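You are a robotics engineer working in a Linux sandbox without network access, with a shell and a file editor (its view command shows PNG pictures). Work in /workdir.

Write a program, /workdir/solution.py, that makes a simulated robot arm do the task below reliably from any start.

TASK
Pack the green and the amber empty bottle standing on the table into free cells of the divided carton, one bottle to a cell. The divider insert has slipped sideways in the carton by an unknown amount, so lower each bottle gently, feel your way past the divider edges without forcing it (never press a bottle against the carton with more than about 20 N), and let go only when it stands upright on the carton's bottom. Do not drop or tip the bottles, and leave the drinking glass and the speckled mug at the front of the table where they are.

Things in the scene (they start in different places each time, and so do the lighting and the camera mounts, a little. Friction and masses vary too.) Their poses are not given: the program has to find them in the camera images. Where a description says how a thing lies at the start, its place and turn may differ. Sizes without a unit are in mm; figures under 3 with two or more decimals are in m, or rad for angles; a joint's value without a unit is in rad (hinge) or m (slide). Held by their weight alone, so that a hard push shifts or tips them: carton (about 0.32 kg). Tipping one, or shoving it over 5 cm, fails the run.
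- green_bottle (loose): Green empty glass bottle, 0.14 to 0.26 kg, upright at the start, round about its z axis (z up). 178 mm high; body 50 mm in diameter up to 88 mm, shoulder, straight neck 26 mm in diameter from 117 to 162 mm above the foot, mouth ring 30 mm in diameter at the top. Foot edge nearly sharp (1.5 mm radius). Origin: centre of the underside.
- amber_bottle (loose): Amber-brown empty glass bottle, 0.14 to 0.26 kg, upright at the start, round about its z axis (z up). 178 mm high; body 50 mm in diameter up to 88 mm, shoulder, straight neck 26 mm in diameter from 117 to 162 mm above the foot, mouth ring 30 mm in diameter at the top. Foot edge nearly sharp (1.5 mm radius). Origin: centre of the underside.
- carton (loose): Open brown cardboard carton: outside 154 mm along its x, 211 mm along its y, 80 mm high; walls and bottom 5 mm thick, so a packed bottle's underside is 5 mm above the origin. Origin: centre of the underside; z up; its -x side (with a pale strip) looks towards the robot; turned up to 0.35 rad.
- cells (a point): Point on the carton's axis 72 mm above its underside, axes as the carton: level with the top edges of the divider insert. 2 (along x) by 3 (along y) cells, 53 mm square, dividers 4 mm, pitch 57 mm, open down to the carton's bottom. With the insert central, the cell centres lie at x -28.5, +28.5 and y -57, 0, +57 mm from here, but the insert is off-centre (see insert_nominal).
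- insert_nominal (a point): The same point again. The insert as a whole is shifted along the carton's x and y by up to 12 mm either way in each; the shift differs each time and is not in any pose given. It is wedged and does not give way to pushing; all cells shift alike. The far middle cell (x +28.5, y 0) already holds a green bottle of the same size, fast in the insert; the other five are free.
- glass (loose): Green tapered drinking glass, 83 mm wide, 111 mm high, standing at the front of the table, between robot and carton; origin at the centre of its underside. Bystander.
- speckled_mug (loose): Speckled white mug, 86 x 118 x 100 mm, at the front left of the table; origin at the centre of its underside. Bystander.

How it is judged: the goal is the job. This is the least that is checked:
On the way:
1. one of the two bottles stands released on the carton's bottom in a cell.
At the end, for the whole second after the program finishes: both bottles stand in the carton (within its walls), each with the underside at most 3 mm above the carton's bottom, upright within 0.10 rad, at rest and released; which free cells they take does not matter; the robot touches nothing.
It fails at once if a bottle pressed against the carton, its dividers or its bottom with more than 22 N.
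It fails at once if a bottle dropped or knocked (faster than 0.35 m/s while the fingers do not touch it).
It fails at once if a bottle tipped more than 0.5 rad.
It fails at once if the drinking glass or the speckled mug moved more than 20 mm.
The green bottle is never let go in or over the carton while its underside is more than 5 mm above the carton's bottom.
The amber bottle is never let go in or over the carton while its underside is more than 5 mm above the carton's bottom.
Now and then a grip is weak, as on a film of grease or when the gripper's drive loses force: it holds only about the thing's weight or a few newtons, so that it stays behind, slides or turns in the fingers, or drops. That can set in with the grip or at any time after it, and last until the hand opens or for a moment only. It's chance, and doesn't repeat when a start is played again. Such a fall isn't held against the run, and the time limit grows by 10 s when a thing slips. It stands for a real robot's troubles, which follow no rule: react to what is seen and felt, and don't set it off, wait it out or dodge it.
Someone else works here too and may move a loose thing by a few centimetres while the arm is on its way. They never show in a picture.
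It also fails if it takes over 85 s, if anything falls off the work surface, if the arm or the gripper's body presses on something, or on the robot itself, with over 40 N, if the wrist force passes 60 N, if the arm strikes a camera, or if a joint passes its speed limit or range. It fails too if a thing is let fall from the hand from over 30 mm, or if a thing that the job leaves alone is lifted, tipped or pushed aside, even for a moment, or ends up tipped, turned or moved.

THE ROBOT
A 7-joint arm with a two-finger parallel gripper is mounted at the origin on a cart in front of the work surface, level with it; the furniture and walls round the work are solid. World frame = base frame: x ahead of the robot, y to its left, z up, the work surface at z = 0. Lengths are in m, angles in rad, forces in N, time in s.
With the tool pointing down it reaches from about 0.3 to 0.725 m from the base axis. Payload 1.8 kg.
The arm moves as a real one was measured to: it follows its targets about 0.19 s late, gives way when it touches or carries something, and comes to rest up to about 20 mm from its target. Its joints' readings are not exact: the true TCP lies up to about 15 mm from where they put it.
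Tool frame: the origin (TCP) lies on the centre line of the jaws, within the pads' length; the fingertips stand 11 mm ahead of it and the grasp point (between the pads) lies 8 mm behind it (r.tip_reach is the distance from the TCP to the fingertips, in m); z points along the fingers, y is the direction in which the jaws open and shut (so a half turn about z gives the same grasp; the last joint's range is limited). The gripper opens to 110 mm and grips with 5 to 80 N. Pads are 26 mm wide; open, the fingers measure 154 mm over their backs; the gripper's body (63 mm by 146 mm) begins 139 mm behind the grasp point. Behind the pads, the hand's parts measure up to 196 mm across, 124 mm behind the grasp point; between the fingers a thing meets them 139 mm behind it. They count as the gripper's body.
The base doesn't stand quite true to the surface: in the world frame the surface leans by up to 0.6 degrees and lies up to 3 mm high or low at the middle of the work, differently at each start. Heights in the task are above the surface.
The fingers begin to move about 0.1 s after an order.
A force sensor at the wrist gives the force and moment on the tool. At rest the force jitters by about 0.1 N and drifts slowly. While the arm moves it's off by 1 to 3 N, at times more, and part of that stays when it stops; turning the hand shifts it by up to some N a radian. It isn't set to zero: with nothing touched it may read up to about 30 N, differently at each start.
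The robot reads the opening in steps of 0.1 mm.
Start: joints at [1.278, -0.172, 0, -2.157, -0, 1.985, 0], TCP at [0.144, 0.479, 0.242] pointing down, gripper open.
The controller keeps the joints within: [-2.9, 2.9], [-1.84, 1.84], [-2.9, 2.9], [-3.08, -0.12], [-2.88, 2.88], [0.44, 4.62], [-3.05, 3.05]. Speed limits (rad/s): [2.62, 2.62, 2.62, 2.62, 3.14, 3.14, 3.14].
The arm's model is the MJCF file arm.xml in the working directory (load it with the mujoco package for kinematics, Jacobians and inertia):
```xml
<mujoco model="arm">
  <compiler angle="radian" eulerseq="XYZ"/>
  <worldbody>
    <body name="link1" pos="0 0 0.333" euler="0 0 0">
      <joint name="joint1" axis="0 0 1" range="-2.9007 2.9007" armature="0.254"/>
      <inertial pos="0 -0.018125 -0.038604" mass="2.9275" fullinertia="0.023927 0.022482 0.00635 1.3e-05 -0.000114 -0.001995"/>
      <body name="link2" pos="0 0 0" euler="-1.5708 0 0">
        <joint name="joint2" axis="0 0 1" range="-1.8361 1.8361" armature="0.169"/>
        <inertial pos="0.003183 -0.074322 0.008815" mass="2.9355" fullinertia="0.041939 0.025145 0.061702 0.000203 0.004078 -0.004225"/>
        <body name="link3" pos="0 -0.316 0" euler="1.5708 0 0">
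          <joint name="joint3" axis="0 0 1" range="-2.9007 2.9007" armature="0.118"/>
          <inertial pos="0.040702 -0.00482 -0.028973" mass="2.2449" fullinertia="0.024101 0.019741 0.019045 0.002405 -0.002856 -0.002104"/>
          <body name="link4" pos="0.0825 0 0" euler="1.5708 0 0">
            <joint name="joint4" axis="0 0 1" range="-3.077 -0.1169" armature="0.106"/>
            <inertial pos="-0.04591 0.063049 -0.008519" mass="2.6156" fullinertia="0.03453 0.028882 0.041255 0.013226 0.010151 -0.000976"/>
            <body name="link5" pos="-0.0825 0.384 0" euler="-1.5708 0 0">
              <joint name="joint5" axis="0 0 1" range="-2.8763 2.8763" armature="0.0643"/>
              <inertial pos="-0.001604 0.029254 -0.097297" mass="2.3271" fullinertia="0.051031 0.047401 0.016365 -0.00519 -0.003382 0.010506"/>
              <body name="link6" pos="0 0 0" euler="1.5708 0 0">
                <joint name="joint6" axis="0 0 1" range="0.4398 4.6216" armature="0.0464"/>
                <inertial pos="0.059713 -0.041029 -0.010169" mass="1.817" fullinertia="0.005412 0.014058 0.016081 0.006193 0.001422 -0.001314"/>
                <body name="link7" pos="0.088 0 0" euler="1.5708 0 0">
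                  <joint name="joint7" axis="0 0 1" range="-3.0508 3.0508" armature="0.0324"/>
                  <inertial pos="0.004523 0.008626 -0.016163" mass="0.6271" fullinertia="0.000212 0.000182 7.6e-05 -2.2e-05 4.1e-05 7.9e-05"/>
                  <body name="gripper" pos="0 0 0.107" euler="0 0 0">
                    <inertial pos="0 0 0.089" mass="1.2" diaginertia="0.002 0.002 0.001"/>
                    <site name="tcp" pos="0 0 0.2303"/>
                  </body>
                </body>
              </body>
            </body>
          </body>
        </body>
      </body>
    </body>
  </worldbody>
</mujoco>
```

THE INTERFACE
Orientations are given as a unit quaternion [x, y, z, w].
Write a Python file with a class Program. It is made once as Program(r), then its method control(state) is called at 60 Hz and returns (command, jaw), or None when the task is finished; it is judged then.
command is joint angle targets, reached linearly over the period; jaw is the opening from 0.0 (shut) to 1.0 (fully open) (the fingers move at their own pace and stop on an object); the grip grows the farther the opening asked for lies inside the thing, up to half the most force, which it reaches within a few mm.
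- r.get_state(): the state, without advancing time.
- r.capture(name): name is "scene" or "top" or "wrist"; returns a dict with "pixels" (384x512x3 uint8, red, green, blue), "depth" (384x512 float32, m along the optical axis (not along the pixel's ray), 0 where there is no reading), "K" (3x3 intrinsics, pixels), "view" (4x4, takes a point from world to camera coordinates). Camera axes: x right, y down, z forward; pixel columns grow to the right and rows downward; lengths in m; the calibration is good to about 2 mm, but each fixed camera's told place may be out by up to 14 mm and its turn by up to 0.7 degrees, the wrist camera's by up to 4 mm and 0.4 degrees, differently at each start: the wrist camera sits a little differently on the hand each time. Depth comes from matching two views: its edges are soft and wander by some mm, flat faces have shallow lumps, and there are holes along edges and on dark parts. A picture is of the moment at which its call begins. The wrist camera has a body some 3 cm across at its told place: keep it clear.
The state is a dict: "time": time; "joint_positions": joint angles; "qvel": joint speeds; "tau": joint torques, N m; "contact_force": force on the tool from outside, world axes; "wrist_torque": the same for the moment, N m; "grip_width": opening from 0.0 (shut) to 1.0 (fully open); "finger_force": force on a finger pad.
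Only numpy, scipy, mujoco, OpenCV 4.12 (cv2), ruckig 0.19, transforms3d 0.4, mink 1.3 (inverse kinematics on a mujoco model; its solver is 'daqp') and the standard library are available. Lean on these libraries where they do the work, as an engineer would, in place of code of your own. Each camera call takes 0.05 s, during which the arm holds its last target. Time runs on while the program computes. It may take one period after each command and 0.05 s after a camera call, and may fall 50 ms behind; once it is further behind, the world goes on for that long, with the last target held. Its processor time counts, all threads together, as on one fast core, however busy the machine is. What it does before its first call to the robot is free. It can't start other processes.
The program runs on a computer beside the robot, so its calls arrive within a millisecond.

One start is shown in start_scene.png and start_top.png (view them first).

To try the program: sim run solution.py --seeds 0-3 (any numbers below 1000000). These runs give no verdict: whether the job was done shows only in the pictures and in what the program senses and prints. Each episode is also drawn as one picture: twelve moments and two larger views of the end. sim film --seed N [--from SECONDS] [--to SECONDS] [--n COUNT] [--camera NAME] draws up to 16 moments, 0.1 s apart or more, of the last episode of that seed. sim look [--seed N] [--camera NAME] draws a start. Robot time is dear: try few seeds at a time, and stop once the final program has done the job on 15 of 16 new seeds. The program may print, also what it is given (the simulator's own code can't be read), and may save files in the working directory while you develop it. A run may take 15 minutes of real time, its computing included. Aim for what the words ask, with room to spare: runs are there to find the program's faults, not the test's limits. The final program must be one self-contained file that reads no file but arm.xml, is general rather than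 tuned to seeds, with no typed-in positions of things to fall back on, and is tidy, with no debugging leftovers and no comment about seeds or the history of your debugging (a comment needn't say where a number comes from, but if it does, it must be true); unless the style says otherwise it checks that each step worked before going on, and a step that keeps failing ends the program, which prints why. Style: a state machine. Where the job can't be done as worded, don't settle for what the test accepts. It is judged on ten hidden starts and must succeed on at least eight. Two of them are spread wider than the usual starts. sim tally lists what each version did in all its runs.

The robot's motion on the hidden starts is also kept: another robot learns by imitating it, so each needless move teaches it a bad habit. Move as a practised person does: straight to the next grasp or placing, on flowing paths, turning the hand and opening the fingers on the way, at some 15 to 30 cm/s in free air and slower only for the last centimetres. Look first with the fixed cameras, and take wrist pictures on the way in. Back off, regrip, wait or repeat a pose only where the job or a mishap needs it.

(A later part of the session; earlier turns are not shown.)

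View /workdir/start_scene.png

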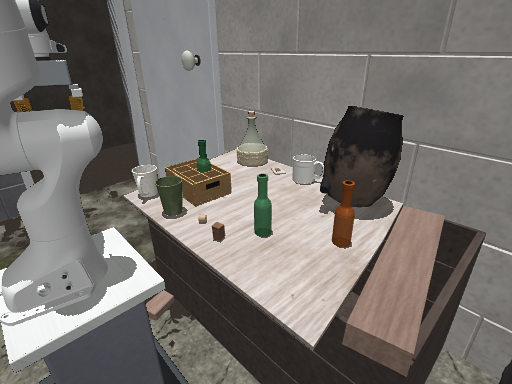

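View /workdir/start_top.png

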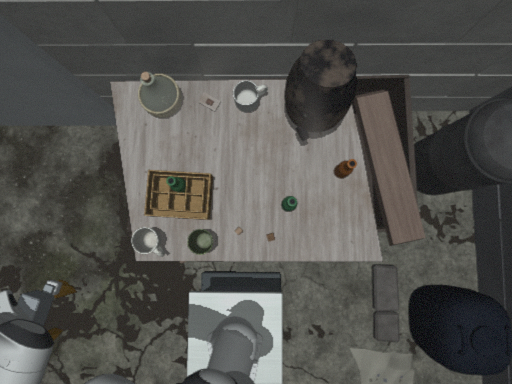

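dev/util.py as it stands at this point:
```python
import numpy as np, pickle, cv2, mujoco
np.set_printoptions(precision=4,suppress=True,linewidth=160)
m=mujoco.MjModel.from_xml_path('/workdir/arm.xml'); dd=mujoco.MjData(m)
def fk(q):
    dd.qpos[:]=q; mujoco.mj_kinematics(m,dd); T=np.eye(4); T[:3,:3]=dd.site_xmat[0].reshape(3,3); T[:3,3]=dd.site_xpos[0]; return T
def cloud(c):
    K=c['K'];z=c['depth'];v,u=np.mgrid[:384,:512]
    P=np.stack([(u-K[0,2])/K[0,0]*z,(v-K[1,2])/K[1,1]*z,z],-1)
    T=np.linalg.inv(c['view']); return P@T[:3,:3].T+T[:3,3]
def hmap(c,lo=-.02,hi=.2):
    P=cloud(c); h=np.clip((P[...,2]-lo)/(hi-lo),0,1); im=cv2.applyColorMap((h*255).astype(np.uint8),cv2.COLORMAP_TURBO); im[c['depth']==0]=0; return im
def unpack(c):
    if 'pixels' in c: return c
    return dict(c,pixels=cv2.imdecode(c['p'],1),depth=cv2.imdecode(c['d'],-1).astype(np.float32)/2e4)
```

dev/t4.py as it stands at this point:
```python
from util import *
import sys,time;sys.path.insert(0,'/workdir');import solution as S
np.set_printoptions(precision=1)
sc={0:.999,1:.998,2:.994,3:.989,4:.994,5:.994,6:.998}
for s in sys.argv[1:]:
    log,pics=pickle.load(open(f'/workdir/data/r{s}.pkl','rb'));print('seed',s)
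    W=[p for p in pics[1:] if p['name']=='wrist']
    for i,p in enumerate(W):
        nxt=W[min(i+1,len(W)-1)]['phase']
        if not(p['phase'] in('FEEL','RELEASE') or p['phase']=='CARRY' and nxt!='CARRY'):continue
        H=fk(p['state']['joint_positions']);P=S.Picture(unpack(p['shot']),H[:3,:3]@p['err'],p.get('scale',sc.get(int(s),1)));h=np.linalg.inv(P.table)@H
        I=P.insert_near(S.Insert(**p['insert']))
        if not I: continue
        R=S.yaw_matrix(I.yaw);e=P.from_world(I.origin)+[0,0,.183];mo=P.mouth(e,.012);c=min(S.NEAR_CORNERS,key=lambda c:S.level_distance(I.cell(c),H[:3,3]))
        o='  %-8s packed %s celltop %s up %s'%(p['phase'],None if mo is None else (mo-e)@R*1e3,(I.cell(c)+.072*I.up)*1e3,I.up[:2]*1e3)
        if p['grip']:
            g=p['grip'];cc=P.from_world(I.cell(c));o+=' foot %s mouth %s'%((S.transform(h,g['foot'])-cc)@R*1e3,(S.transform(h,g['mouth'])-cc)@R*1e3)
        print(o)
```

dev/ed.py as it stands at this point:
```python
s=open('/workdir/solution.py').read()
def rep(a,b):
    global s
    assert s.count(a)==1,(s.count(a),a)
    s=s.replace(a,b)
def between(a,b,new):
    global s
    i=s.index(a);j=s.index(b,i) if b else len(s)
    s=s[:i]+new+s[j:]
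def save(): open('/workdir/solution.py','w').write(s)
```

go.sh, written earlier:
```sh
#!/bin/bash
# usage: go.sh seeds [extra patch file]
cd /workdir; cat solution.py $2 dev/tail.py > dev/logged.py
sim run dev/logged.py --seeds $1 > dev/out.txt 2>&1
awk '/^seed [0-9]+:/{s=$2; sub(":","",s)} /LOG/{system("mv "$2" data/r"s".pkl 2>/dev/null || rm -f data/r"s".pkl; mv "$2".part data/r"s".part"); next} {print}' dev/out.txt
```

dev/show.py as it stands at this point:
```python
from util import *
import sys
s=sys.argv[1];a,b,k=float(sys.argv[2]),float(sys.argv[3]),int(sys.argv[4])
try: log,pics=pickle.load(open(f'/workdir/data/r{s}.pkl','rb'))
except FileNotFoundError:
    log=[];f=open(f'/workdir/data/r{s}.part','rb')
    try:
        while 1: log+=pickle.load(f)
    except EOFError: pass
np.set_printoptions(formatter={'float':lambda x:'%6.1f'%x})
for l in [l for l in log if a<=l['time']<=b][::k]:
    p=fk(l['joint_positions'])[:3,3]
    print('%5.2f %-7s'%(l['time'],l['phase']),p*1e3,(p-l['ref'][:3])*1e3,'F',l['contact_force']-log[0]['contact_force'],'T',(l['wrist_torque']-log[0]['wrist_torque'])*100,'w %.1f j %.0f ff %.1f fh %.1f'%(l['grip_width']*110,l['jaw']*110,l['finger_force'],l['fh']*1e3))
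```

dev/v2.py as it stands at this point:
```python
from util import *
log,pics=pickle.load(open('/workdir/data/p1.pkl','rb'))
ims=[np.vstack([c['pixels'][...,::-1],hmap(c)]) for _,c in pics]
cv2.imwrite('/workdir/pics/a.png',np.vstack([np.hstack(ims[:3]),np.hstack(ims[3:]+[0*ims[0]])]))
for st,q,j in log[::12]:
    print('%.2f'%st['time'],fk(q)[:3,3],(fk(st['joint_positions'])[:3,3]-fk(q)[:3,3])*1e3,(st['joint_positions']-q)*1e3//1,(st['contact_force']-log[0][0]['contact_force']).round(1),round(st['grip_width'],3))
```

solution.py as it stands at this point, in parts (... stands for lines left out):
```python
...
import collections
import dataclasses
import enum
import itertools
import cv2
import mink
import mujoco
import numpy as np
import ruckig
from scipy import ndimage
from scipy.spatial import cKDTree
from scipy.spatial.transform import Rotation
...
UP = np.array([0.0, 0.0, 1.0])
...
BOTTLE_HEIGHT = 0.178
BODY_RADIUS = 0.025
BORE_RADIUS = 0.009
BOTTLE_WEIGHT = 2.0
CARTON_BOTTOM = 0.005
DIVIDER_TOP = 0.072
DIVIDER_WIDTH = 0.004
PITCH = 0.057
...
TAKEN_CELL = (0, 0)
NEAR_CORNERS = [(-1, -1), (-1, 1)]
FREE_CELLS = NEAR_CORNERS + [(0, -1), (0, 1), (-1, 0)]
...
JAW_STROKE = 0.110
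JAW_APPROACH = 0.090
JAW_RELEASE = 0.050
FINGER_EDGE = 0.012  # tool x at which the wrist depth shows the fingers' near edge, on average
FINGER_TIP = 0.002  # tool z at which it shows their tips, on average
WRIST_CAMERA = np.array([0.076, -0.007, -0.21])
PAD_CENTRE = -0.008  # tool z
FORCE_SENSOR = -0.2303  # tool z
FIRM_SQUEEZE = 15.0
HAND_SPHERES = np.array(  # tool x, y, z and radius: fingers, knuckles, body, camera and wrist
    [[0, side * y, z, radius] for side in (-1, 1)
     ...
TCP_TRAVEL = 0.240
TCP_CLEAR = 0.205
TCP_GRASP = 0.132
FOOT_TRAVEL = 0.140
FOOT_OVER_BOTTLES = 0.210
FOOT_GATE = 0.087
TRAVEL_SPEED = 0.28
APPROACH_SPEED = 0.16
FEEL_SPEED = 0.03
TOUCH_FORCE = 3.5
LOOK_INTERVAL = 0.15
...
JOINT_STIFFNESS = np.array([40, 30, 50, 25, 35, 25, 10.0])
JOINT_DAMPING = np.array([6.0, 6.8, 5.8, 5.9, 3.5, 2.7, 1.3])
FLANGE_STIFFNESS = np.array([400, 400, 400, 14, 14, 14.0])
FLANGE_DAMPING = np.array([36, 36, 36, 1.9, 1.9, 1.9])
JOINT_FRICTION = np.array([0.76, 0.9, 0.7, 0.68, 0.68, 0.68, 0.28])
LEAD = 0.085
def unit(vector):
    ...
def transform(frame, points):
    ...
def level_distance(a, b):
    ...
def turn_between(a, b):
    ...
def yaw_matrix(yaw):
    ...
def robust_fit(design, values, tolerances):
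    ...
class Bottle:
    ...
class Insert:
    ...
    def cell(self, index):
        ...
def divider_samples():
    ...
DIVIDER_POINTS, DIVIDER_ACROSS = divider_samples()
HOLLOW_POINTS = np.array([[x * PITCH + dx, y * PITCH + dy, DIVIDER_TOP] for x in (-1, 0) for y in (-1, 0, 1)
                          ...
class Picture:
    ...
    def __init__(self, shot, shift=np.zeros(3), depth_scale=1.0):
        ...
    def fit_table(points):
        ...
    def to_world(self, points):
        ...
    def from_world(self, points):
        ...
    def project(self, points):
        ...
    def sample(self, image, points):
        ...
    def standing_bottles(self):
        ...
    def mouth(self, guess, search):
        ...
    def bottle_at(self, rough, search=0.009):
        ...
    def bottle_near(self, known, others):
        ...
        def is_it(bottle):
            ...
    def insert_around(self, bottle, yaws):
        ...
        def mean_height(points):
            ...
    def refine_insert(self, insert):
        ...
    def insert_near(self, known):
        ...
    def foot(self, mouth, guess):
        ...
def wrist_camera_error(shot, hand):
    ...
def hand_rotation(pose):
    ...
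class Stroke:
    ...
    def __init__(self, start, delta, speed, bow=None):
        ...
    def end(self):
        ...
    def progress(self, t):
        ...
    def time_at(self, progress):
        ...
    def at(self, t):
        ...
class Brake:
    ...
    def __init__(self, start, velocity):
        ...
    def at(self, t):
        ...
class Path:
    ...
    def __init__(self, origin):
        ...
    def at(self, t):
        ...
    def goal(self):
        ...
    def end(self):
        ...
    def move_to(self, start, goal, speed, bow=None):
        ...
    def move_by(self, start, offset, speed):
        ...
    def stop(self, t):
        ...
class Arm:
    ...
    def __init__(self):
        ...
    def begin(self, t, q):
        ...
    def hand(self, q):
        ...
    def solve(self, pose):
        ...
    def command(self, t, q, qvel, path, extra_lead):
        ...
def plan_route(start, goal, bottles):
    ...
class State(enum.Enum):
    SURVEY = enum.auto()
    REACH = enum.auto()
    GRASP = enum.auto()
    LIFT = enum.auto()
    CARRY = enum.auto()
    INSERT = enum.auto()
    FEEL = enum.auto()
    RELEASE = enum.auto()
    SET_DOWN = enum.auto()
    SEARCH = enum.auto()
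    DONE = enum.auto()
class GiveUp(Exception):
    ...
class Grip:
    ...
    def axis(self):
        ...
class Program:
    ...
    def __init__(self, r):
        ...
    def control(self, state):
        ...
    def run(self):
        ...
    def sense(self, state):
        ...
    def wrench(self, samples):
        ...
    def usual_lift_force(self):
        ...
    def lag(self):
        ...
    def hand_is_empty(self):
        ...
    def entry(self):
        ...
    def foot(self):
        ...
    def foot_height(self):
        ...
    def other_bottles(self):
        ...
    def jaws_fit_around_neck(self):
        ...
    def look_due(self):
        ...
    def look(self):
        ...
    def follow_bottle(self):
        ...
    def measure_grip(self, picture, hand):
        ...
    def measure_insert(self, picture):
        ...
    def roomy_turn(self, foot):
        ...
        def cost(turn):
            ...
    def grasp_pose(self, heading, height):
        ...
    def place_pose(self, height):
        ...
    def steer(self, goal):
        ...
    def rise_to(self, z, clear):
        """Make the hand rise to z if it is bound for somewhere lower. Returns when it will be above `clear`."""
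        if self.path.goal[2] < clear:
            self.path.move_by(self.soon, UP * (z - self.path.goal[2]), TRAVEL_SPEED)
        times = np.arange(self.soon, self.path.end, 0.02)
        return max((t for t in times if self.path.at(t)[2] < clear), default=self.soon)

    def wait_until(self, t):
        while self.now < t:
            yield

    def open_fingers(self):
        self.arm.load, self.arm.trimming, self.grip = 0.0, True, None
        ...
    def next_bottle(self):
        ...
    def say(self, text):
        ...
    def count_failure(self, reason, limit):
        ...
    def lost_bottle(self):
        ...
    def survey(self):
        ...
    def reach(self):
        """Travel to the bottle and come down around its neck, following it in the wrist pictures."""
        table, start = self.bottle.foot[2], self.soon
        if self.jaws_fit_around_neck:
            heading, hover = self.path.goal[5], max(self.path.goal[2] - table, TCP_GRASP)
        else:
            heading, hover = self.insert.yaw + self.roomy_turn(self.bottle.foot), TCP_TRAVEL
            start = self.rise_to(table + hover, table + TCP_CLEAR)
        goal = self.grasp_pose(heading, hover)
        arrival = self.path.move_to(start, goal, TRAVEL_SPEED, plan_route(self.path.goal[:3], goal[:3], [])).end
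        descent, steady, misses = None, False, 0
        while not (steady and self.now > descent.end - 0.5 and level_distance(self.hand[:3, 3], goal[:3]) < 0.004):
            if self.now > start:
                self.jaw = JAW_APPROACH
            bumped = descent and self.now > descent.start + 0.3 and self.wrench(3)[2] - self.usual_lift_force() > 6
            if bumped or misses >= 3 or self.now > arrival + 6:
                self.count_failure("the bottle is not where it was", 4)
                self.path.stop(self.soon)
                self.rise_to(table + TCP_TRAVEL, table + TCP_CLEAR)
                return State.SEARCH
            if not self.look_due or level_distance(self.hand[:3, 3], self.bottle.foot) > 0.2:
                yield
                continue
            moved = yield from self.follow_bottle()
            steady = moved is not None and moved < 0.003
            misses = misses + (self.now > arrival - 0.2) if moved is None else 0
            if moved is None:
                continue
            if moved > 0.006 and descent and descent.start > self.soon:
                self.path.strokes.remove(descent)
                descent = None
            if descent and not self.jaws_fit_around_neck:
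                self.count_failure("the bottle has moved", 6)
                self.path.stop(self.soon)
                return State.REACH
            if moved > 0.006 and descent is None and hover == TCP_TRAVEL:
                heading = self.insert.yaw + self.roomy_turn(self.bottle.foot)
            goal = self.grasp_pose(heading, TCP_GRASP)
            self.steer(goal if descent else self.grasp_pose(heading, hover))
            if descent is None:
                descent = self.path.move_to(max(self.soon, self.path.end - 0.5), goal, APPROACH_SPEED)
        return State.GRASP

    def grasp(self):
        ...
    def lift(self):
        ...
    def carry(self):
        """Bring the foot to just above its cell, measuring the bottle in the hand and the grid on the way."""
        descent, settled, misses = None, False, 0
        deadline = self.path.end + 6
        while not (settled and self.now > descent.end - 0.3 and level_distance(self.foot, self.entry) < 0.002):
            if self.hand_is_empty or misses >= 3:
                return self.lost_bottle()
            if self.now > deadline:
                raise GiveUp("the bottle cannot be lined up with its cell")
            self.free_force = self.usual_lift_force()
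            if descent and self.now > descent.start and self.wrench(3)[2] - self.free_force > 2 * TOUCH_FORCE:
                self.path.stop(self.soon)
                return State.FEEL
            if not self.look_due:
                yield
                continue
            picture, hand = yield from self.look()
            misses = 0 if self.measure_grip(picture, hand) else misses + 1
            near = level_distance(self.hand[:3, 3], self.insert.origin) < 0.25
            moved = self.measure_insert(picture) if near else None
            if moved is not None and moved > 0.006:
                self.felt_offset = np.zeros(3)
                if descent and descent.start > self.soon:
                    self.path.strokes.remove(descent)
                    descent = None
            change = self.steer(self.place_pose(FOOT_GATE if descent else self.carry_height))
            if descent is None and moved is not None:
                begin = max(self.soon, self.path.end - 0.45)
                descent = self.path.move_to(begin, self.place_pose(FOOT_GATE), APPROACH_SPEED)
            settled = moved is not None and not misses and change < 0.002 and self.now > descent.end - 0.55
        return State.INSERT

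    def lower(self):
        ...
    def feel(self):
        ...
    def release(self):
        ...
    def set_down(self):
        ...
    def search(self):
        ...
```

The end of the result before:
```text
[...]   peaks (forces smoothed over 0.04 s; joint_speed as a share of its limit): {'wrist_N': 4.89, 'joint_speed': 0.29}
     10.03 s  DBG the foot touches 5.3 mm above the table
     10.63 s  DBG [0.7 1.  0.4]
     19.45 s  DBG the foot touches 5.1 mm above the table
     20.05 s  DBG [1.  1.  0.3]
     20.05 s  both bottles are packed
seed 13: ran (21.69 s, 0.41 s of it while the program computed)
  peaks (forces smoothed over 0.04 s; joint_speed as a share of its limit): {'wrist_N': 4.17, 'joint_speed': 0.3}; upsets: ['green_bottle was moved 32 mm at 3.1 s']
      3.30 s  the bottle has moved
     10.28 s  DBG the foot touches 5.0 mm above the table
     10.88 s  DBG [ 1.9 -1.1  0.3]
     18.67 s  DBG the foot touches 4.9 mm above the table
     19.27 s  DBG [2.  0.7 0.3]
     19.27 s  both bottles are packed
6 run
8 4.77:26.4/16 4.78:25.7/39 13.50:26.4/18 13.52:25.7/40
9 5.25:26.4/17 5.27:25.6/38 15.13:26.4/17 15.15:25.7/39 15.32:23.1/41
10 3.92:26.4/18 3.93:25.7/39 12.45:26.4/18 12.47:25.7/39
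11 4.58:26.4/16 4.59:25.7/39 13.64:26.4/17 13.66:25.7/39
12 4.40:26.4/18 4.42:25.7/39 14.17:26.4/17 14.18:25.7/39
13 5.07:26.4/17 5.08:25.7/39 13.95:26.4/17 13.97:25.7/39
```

```bash
cd /workdir/dev; cat > plot.py <<'E'
from util import *
import sys
rows=[]
for s in sys.argv[1:]:
    log,_=pickle.load(open(f'/workdir/data/r{s}.pkl','rb'));t=np.array([l['time'] for l in log]);P=np.array([fk(l['joint_positions'])[:3,3] for l in log]);C=np.array([fk(l['cmd'])[:3,3] for l in log])
    v=np.linalg.norm(np.gradient(P,t,axis=0),axis=1);im=np.full((380,1700,3),255,np.uint8);k=1250/t[-1]
    L=lambda x,y,c:cv2.polylines(im,[np.c_[x,y].astype(np.int32)],False,c,1,cv2.LINE_AA)
    for y in(0,.1,.2,.3):L([0,1250],[360-y*1000]*2,(220,220,220))
    L(t*k,360-v*1000,(0,0,200));L(t*k,360-P[:,2]*1000,(200,0,0));L(t*k,360-C[:,2]*1000,(255,190,150));L(t*k,360-np.array([l['grip_width'] for l in log])*110,(0,150,0))
    for i in range(1,len(log)):
        if log[i]['phase']!=log[i-1]['phase']:cv2.putText(im,log[i]['phase'][:4],(int(t[i]*k),15+12*(i%3)),0,.4,(0,0,0));L([t[i]*k]*2,[40,360],(200,200,200))
    L(1480-P[:,1]*420,380-P[:,0]*500,(0,0,0));cv2.putText(im,'seed %s %.1fs'%(s,t[-1]),(1300,20),0,.6,(0,0,0));rows.append(im)
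cv2.imwrite('/workdir/pics/a.png',np.vstack(rows))
E
python3 plot.py 8 9 12 13; python3 t4.py 10 13; python3 show.py 13 8 10.4 4
```

View /workdir/pics/a.png

```text
seed 10
  CARRY    packed [ 0.  -0.1  0.2] celltop [637.8  79.8  77.2] up [-7.4 13.8] foot [  0.8  -0.7 111.9] mouth [  0.9  -1.  289.9]
  CARRY    packed [-0.2  0.1 -0.1] celltop [607.4 -32.   77. ] up [-3.  14.6] foot [ -0.2  -1.8 112.1] mouth [ -0.   -1.9 290.1]
  FEEL     packed [-0.1  0.1 -0. ] celltop [606.9 -28.8  76.3] up [-3. 13.] foot [0.7 0.8 5.1] mouth [  0.5   0.6 183.1]
  RELEASE  packed [ 0.  -0.2  0.1] celltop [607.2 -28.9  76.6] up [-3.6 13.2]
seed 13
  CARRY    packed [-0.3 -0.1  0.1] celltop [615.6  86.6  77.2] up [-10.6  20.7] foot [ -0.5  -3.2 108.7] mouth [ -0.1  -3.  286.7]
  FEEL     packed [ 0.  -0.   0.1] celltop [613.9  90.2  76.6] up [-10.5  19.1] foot [ 1.7 -0.3  5.2] mouth [  1.8  -0.6 183.2]
  RELEASE  packed [-0.1 -0.3 -0. ] celltop [614.2  90.   76.8] up [-10.9  19.3]
  CARRY    packed [-0.5  0.1 -0.3] celltop [594.1 -27.6  76.9] up [-6.4 21.9] foot [ -1.8  -1.7 104.2] mouth [ -1.6  -1.8 282.2]
  FEEL     packed [0.1 0.2 0.1] celltop [592.6 -23.9  76.2] up [-6.5 20.2] foot [0.7 1.3 5.1] mouth [  0.3   1.1 183.1]
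  RELEASE  packed [-0.2  0.1  0.1] celltop [593.2 -24.3  76.5] up [-7.1 20.6]
 8.02 CARRY   [ 613.0   87.3  238.6] [  -0.7   -0.7   -0.4] F [   0.7   -0.1   -2.2] T [  42.4   20.1  -59.7] w 25.7 j 0 ff 40.0 fh 100.8
 8.08 INSERT  [ 613.1   87.9  231.6] [  -0.7   -0.2   -0.8] F [   0.2    0.2   -2.8] T [  44.8   17.8  -58.0] w 25.7 j 0 ff 40.0 fh 93.7
 8.15 INSERT  [ 612.9   88.2  226.8] [  -0.8    0.0   -1.0] F [   0.5    0.4   -3.2] T [  40.4   24.4  -58.8] w 25.7 j 0 ff 40.0 fh 88.9
 8.27 INSERT  [ 613.2   89.0  223.7] [  -0.4   -0.1   -0.1] F [   0.3    0.5   -1.5] T [  47.7   22.9  -60.2] w 25.7 j 0 ff 40.0 fh 85.8
 8.33 INSERT  [ 613.4   89.1  222.5] [  -0.3   -0.0    0.6] F [   0.5    0.6   -1.7] T [  45.1   19.4  -58.8] w 25.7 j 0 ff 40.0 fh 84.6
 8.40 INSERT  [ 613.2   89.1  220.7] [  -0.5   -0.0    0.9] F [   0.3    0.7   -1.8] T [  44.7   23.1  -59.6] w 25.7 j 0 ff 40.0 fh 82.9
 8.52 INSERT  [ 613.2   89.2  216.9] [  -0.5   -0.0    0.5] F [   0.3    0.6   -1.9] T [  43.4   21.6  -57.5] w 25.7 j 0 ff 40.0 fh 79.1
 8.58 INSERT  [ 613.3   89.2  214.7] [  -0.4    0.0    0.3] F [   0.5    0.5   -2.1] T [  45.5   23.3  -58.6] w 25.7 j 0 ff 40.0 fh 76.9
 8.65 INSERT  [ 613.3   89.3  212.5] [  -0.4    0.1    0.2] F [   0.7    0.3   -1.7] T [  42.6   21.1  -59.1] w 25.7 j 0 ff 40.0 fh 74.7
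 8.72 INSERT  [ 613.4   89.3  210.4] [  -0.3    0.1    0.0] F [   0.3    0.2   -1.7] T [  44.1   22.6  -58.4] w 25.7 j 0 ff 40.0 fh 72.6
 8.78 INSERT  [ 613.4   89.4  208.4] [  -0.2    0.2    0.0] F [   0.3    0.6   -1.7] T [  45.0   21.9  -58.1] w 25.7 j 0 ff 40.0 fh 70.6
 8.85 INSERT  [ 613.4   89.4  206.4] [  -0.2    0.2    0.0] F [   0.4    0.3   -1.8] T [  43.6   22.5  -58.3] w 25.7 j 0 ff 40.0 fh 68.6
 8.92 INSERT  [ 613.5   89.5  204.4] [  -0.2    0.3    0.1] F [   0.0    0.4   -2.1] T [  43.2   21.9  -58.9] w 25.7 j 0 ff 40.0 fh 66.6
 8.98 INSERT  [ 613.5   89.5  202.4] [  -0.2    0.3    0.1] F [  -0.0    0.4   -2.0] T [  43.6   20.2  -59.2] w 25.7 j 0 ff 40.0 fh 64.6
 9.10 INSERT  [ 613.5   89.6  198.6] [  -0.2    0.4    0.2] F [   0.3    0.0   -1.6] T [  43.9   21.0  -59.2] w 25.7 j 0 ff 40.0 fh 60.9
 9.17 INSERT  [ 613.4   89.6  195.4] [  -0.3    0.5    0.8] F [   0.4    0.3   -0.7] T [  43.3   24.1  -59.3] w 25.7 j 0 ff 40.0 fh 57.7
 9.23 INSERT  [ 613.7   89.7  190.4] [  -0.0    0.6    1.0] F [   0.4    0.2   -1.3] T [  45.2   22.9  -58.4] w 25.7 j 0 ff 40.0 fh 47.7
 9.35 INSERT  [ 613.4   89.9  178.9] [  -0.3    0.7   -0.1] F [   0.0    0.2   -2.4] T [  44.0   20.6  -59.2] w 25.7 j 0 ff 40.0 fh 40.9
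 9.42 INSERT  [ 613.3   89.9  172.6] [  -0.4    0.8   -0.4] F [   0.3    0.8   -2.0] T [  42.7   25.3  -59.8] w 25.7 j 0 ff 40.0 fh 34.6
 9.53 INSERT  [ 613.7   90.1  163.3] [  -0.0    1.0   -0.3] F [   0.5   -0.4   -2.2] T [  42.0   23.3  -58.0] w 25.7 j 0 ff 40.0 fh 25.6
 9.60 INSERT  [ 613.5   90.1  159.7] [  -0.2    0.9   -0.5] F [   0.4    0.4   -2.3] T [  44.3   21.1  -59.8] w 25.7 j 0 ff 40.0 fh 21.9
 9.67 INSERT  [ 613.4   90.1  157.6] [  -0.3    1.0   -0.2] F [   0.5    0.4   -2.2] T [  43.7   23.6  -58.1] w 25.7 j 0 ff 40.0 fh 19.9
 9.73 INSERT  [ 613.4   90.2  156.1] [  -0.3    1.0    0.3] F [   0.4    0.4   -1.3] T [  43.7   22.4  -58.7] w 25.7 j 0 ff 40.0 fh 18.4
 9.80 INSERT  [ 613.5   90.2  154.4] [  -0.2    1.0    0.5] F [   0.4    0.4   -1.2] T [  44.0   22.5  -58.7] w 25.7 j 0 ff 40.0 fh 16.7
 9.87 INSERT  [ 613.4   90.3  152.4] [  -0.3    1.1    0.5] F [   0.5    0.2   -1.6] T [  43.4   22.2  -58.8] w 25.7 j 0 ff 40.0 fh 14.6
 9.93 INSERT  [ 613.3   90.3  150.2] [  -0.3    1.1    0.3] F [   0.5    0.3   -1.6] T [  43.1   25.6  -59.0] w 25.7 j 0 ff 40.0 fh 12.5
10.00 INSERT  [ 613.3   90.3  148.0] [  -0.3    1.1    0.2] F [   0.3    0.4   -1.8] T [  43.1   23.2  -58.7] w 25.7 j 0 ff 40.0 fh 10.3
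10.07 INSERT  [ 613.3   90.3  146.0] [  -0.3    1.1    0.1] F [   0.2    0.6   -1.9] T [  43.4   21.9  -58.1] w 25.7 j 0 ff 40.0 fh 8.2
10.13 INSERT  [ 613.4   90.2  144.0] [  -0.3    1.0    0.1] F [   0.5    0.2   -1.9] T [  44.3   21.7  -58.7] w 25.7 j 0 ff 40.0 fh 6.2
10.20 INSERT  [ 613.5   90.3  142.1] [  -0.2    1.1    0.2] F [  -0.5    0.4    8.4] T [  40.0   31.1  -59.2] w 25.7 j 0 ff 40.1 fh 4.4
10.32 RELEASE [ 614.5   90.4  142.1] [   0.8    1.2    3.6] F [  -0.5    0.9    4.7] T [  60.0   53.1  -58.2] w 25.7 j 50 ff 40.0 fh 0.0
10.38 RELEASE [ 614.5   90.4  142.0] [   0.8    1.3    4.1] F [  -0.3    0.9    4.2] T [  58.5   54.1  -58.4] w 25.7 j 50 ff 40.0 fh 0.0
```

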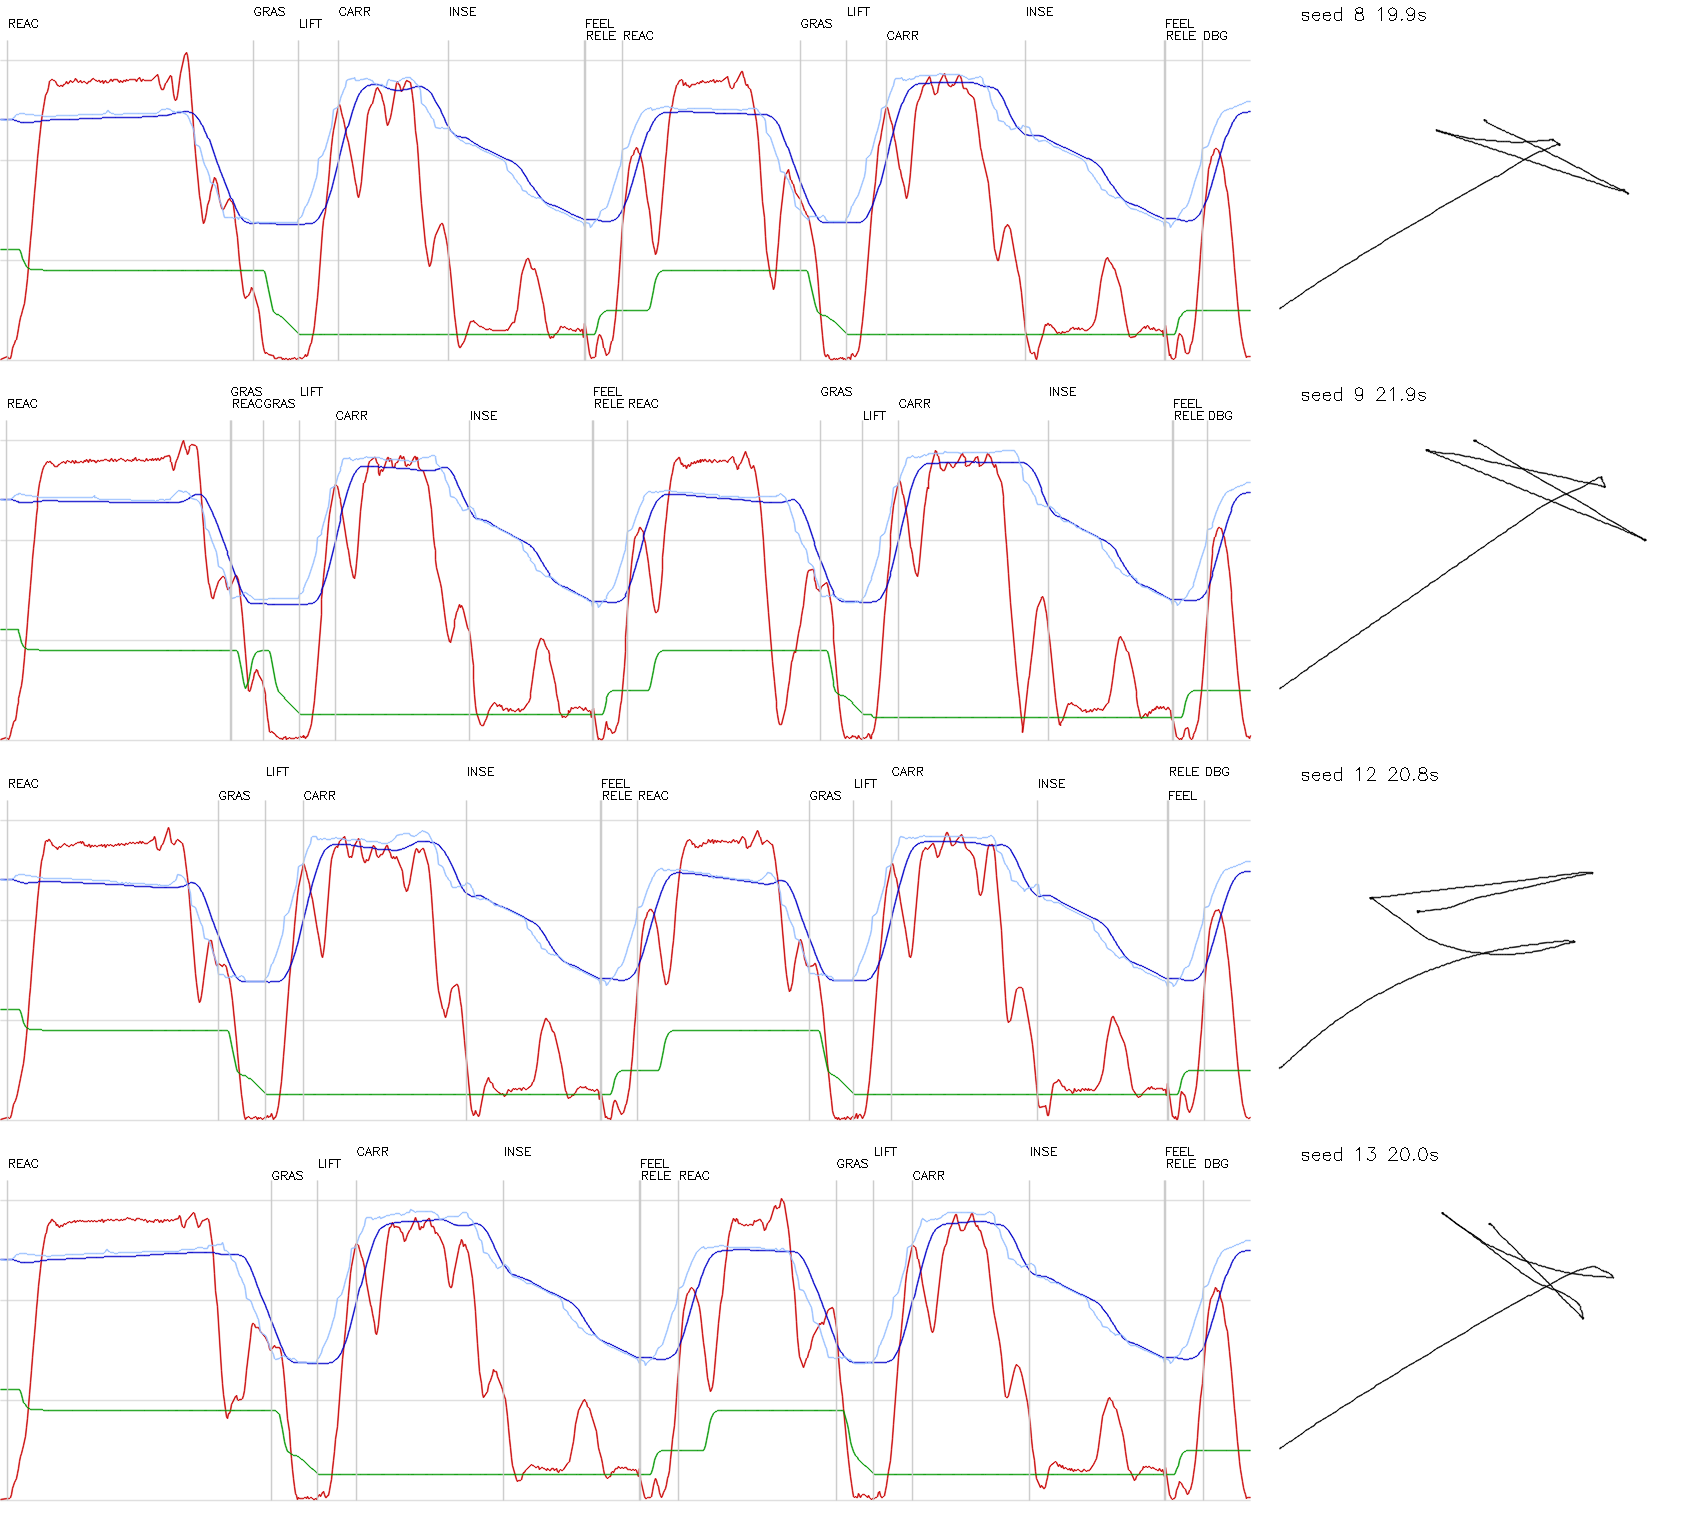

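```bash
cd /workdir; cat > dev/edit4.py <<'E'
from ed import *
rep('''    def wait_until(self''','''    def nearly_there(self):
        """When the hand will be close enough above its goal to start down."""
        times = np.arange(self.soon, self.path.end, 0.02)
        return max((t for t in times if level_distance(self.path.at(t), self.path.goal) > 0.045), default=self.soon)

    def wait_until(self''')
rep('self.path.move_to(max(self.soon, self.path.end - 0.5), goal, APPROACH_SPEED)','self.path.move_to(self.nearly_there(), goal, APPROACH_SPEED)')
rep('''                begin = max(self.soon, self.path.end - 0.45)
                descent = self.path.move_to(begin, self''','''                descent = self.path.move_to(self.nearly_there(), self''')
rep('''        while not (steady and self.now > descent.end - 0.5 and level_distance(self.hand[:3, 3], goal[:3]) < 0.004):''','''        while not (steady and self.now > descent.end - 0.4 and level_distance(self.hand[:3, 3], goal[:3]) < 0.004):''')
rep('''            if descent and not self.jaws_fit''','''            if descent and moved > 0.006 and not self.jaws_fit''')
save()
E
cat > dev/inj_edge.py <<'E'

_P0 = Program
class Program(_P0):
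    """test: aim beside the cell, unknown to the vision"""
    bias = None
    def lift(s):
        a = np.random.default_rng().uniform(0, 6.28); s.bias = np.random.default_rng().uniform(.003, .006) * np.array([np.cos(a), np.sin(a), 0]); print('BIAS', s.bias * 1e3)
        return (yield from super().lift())
    @property
    def entry(s):
        return _P0.entry.fget(s) + (s.bias if s.foot_height > DIVIDER_TOP - .005 else 0)
E
cd dev; python3 edit4.py; ./go.sh 14-16 dev/inj_edge.py | grep -v -E 'drawn|printed|SURVEY|GRASP|LIFT'
```

```text
seed 14: ran (23.04 s, 0.53 s of it while the program computed)
  peaks (forces smoothed over 0.04 s; joint_speed as a share of its limit): {'wrist_N': 3.79, 'joint_speed': 0.28}
      0.21 s  REACH
    BIAS [-3.21480328  1.78845804  0.        ]
      5.16 s  CARRY
      7.92 s  INSERT
     10.11 s  FEEL
     10.18 s  DBG the foot touches 5.0 mm above the table
     10.18 s  RELEASE
     10.78 s  the green bottle stands in its cell
     10.78 s  DBG [-2.1  2.8 -0.3]
     10.78 s  REACH
    BIAS [-4.11446692  2.76927354  0.        ]
     14.71 s  CARRY
     16.38 s  INSERT
     17.43 s  FEEL
     17.49 s  DBG the foot touches 61.5 mm above the table
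     17.49 s  the foot is held up above the bottom
     18.04 s  INSERT
     19.93 s  FEEL
     19.99 s  DBG the foot touches 4.9 mm above the table
     19.99 s  RELEASE
     20.59 s  the amber bottle stands in its cell
     20.59 s  DBG [0.4 0.8 0.2]
     20.59 s  both bottles are packed
seed 15: ran (23.23 s, 0.5 s of it while the program computed)
  peaks (forces smoothed over 0.04 s; joint_speed as a share of its limit): {'wrist_N': 4.52, 'joint_speed': 0.35}
      0.00 s  the carton and the two bottles are not all in view
      0.37 s  the carton and the two bottles are not all in view
      0.50 s  REACH
    BIAS [ 3.23773921 -4.49548835  0.        ]
      5.02 s  CARRY
      6.65 s  INSERT
      7.40 s  FEEL
      7.47 s  DBG the foot touches 71.4 mm above the table
      7.47 s  the foot is held up above the bottom
      8.45 s  DBG contact [-4.9142763  -7.15346849  0.        ] force [-1.02316189 -0.19432     6.03681637] off [-1.62057639 -0.87183237  1.65045723]
      8.67 s  INSERT
      8.93 s  FEEL
      9.00 s  DBG the foot touches 71.3 mm above the table
      9.00 s  the foot is held up above the bottom
      9.98 s  DBG contact [-6.17773023  5.25084639  0.        ] force [-8.92808314e-01  4.49219150e-03  4.73759500e+00] off [0.20572656 0.04652714 1.87208287]
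     10.18 s  INSERT
     10.50 s  FEEL
     10.57 s  DBG the foot touches 71.0 mm above the table
     10.57 s  the foot is held up above the bottom
     11.57 s  DBG contact [ 1.12810346 -9.29477245  0.        ] force [-1.30416442  0.23974874  6.0970123 ] off [-0.08700052  0.2081736   1.53639072]
     11.78 s  INSERT
     12.08 s  FEEL
     12.15 s  DBG the foot touches 71.1 mm above the table
     12.15 s  the foot is held up above the bottom
     13.15 s  DBG contact [ 5.87027874 -1.66879008  0.        ] force [-1.48659846 -0.08809002  6.56897482] off [0.91021606 0.54777119 1.37785529]
     13.38 s  INSERT
     13.65 s  FEEL
     13.72 s  DBG the foot touches 71.3 mm above the table
     13.72 s  the foot is held up above the bottom
     14.70 s  DBG contact [ 7.61256336  6.77411796 -0.        ] force [-1.19892444  0.01028587  4.89424395] off [-0.62280947  2.17674262  1.85623692]
     14.90 s  INSERT
     15.18 s  FEEL
     15.25 s  DBG the foot touches 71.1 mm above the table
     15.25 s  the foot is held up above the bottom
     16.23 s  DBG contact [-6.64403325 11.30171458  0.        ] force [-0.95573495  0.14494649  5.28604844] off [-0.97748671  0.70340281  1.84722521]
     16.45 s  INSERT
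     16.78 s  FEEL
     16.85 s  DBG the foot touches 71.0 mm above the table
     16.85 s  the foot is held up above the bottom
     17.85 s  DBG contact [-4.69629279 10.01221024  0.        ] force [-1.23133093  0.11528419  6.42839499] off [-0.40599477  0.23214372  1.57084093]
     18.07 s  INSERT
     18.35 s  FEEL
     18.42 s  DBG the foot touches 71.2 mm above the table
     18.42 s  the foot is held up above the bottom
     19.40 s  DBG contact [-12.69482934  -5.21545114   0.        ] force [-0.96212004  0.10048796  5.75196006] off [ 0.6951864  -1.05659276  1.67820717]
     19.62 s  INSERT
     19.92 s  FEEL
     19.98 s  DBG the foot touches 71.3 mm above the table
     19.98 s  the foot is held up above the bottom
     20.98 s  DBG contact [-6.05930239 -9.4212553   0.        ] force [-1.18963701  0.12310566  6.00998237] off [ 1.19280866 -0.74771901  1.69718961]
     21.20 s  INSERT
     21.50 s  FEEL
     21.57 s  DBG the foot touches 71.1 mm above the table
     21.57 s  the foot is held up above the bottom
     21.57 s  giving up in FEEL: the foot is held up above the bottom, 10 times
seed 16: ran (23.56 s, 0.24 s of it while the program computed)
  peaks (forces smoothed over 0.04 s; joint_speed as a share of its limit): {'wrist_N': 4.69, 'joint_speed': 0.3}; upsets: ['green_bottle was moved 20 mm at 2.5 s']
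      0.12 s  REACH
    BIAS [4.51569923 0.80584505 0.        ]
      4.90 s  CARRY
      7.08 s  INSERT
      7.83 s  FEEL
      7.90 s  DBG the foot touches 71.1 mm above the table
      7.90 s  the foot is held up above the bottom
      8.88 s  DBG contact [-5.72504522  2.90152462  0.        ] force [-1.16862176 -0.2998154   6.27286125] off [-1.01975257 -0.32386701  1.10602074]
      9.10 s  INSERT
      9.37 s  FEEL
      9.43 s  DBG the foot touches 71.1 mm above the table
      9.43 s  the foot is held up above the bottom
     10.42 s  DBG contact [ 0.66590131  0.43381028 -0.        ] force [-1.22843749 -0.24468435  5.64003453] off [ 0.19688017 -0.61415872  1.74339506]
     10.62 s  INSERT
     10.92 s  FEEL
     10.98 s  DBG the foot touches 70.9 mm above the table
     10.98 s  the foot is held up above the bottom
     11.97 s  DBG contact [ 4.92861305 -1.41091883  0.        ] force [-1.31337255 -0.24887462  5.74879046] off [ 0.27773656 -0.44744483  1.32465277]
     12.18 s  INSERT
     12.47 s  FEEL
     12.53 s  DBG the foot touches 70.8 mm above the table
     12.53 s  the foot is held up above the bottom
     13.52 s  DBG contact [ 3.76318055 -3.06783106  0.        ] force [-1.1932967  -0.31973995  5.5677645 ] off [-0.52605628 -0.53298618  1.07716787]
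     13.73 s  INSERT
     14.03 s  FEEL
     14.10 s  DBG the foot touches 71.0 mm above the table
     14.10 s  the foot is held up above the bottom
     15.10 s  DBG contact [-6.1835743  -5.25098667  0.        ] force [-1.16379513 -0.31668063  6.18958742] off [-0.35769324 -0.23362763  1.19008769]
     15.32 s  INSERT
     15.60 s  FEEL
     15.67 s  DBG the foot touches 70.9 mm above the table
     15.67 s  the foot is held up above the bottom
     16.65 s  DBG contact [ 1.62366109 -7.5816079   0.        ] force [-1.31099058 -0.28238906  6.40543938] off [-0.37067935  0.34111599  0.97300181]
     16.88 s  INSERT
     17.15 s  FEEL
     17.22 s  DBG the foot touches 70.9 mm above the table
     17.22 s  the foot is held up above the bottom
     18.20 s  DBG contact [ 0.42767318 -8.92894581  0.        ] force [-1.21843066 -0.40518555  6.11281706] off [-0.54859336  0.69563288  0.91818427]
     18.43 s  INSERT
     18.72 s  FEEL
     18.78 s  DBG the foot touches 71.0 mm above the table
     18.78 s  the foot is held up above the bottom
     19.78 s  DBG contact [ 5.09124674  1.90616254 -0.        ] force [-1.42160816 -0.37311503  6.15557792] off [-0.0638291   0.866706    1.10392747]
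     20.00 s  INSERT
     20.27 s  FEEL
     20.33 s  DBG the foot touches 71.0 mm above the table
     20.33 s  the foot is held up above the bottom
     21.32 s  DBG contact [-12.09250096   2.43990296   0.        ] force [-1.03477997 -0.27228741  5.55568343] off [-0.73693438  1.38259075  1.4542834 ]
     21.53 s  INSERT
     21.83 s  FEEL
     21.90 s  DBG the foot touches 70.8 mm above the table
     21.90 s  the foot is held up above the bottom
     21.90 s  giving up in FEEL: the foot is held up above the bottom, 10 times
3 run
```

```bash
cd /workdir/dev; cat > t5.py <<'E'
from util import *
import sys;sys.path.insert(0,'/workdir');import solution as S
from scipy.ndimage import uniform_filter1d as uf
for s in(14,15,16):
    log,pics=pickle.load(open(f'/workdir/data/r{s}.pkl','rb'))
    for ph in('REACH','FEEL'):
        F=np.array([l['contact_force'] for l in log]);T=np.array([l['wrist_torque'] for l in log]);k=np.array([l['phase']==ph for l in log])
        F=uf(F,3,axis=0)-uf(F,25,axis=0);T=uf(T,3,axis=0)-uf(T,25,axis=0)
        print(s,ph,np.linalg.lstsq(F[k],T[k,0],rcond=None)[0],np.linalg.lstsq(F[k],T[k,1],rcond=None)[0],'inverse',(T[k,0]**2).sum()/(T[k,0]@F[k,1]))
log,pics=pickle.load(open(f'/workdir/data/r15.pkl','rb'));ims=[]
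for p in pics[:5]:
    if p['name']!='wrist':
        c=unpack(p['shot']);P=S.Picture(c);print(p['name'],[(b.colour,b.foot,P.insert_around(b,np.arange(-.7,.71,.02)).score) for b in P.standing_bottles()]);ims.append(np.vstack([cv2.resize(x[80:280,130:400],None,fx=2,fy=2,interpolation=0) for x in(c['pixels'][...,::-1],hmap(c))]))
cv2.imwrite('/workdir/pics/a.png',np.hstack(ims))
E
python3 t5.py
```

View /workdir/pics/a.png

```text
14 REACH [-0.0152  0.0662  0.0067] [-0.03    0.0053 -0.0125] inverse 0.145775571353835
14 FEEL [ 0.043   0.2756 -0.0118] [-0.2089  0.0976  0.0485] inverse 0.3310798818582081
15 REACH [-0.0033  0.0406  0.0041] [-0.0237  0.0042 -0.0242] inverse 0.20001072294045943
15 FEEL [0.0518 0.212  0.0084] [-0.2014 -0.0599  0.0327] inverse 0.3666076002420525
16 REACH [-0.0227  0.0562 -0.0082] [-0.0342  0.0194 -0.0187] inverse 0.14630451092631971
16 FEEL [-0.0207  0.3    -0.0199] [-0.1474 -0.0734  0.0386] inverse 0.48683487069889525
top [('green', array([ 0.4306, -0.0515,  0.0026]), np.float64(0.004681200827575762))]
top [('green', array([ 0.43  , -0.0487,  0.0034]), np.float64(0.004969037499669472))]
scene [('green', array([ 0.4243, -0.0722, -0.0053]), np.float64(0.01759218046192725)), ('amber', array([ 0.4586, -0.3994, -0.0099]), np.float64(0.009988497680089083)), ('green', array([ 0.673 , -0.002 , -0.0039]), np.float64(0.03903327821505342))]
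```

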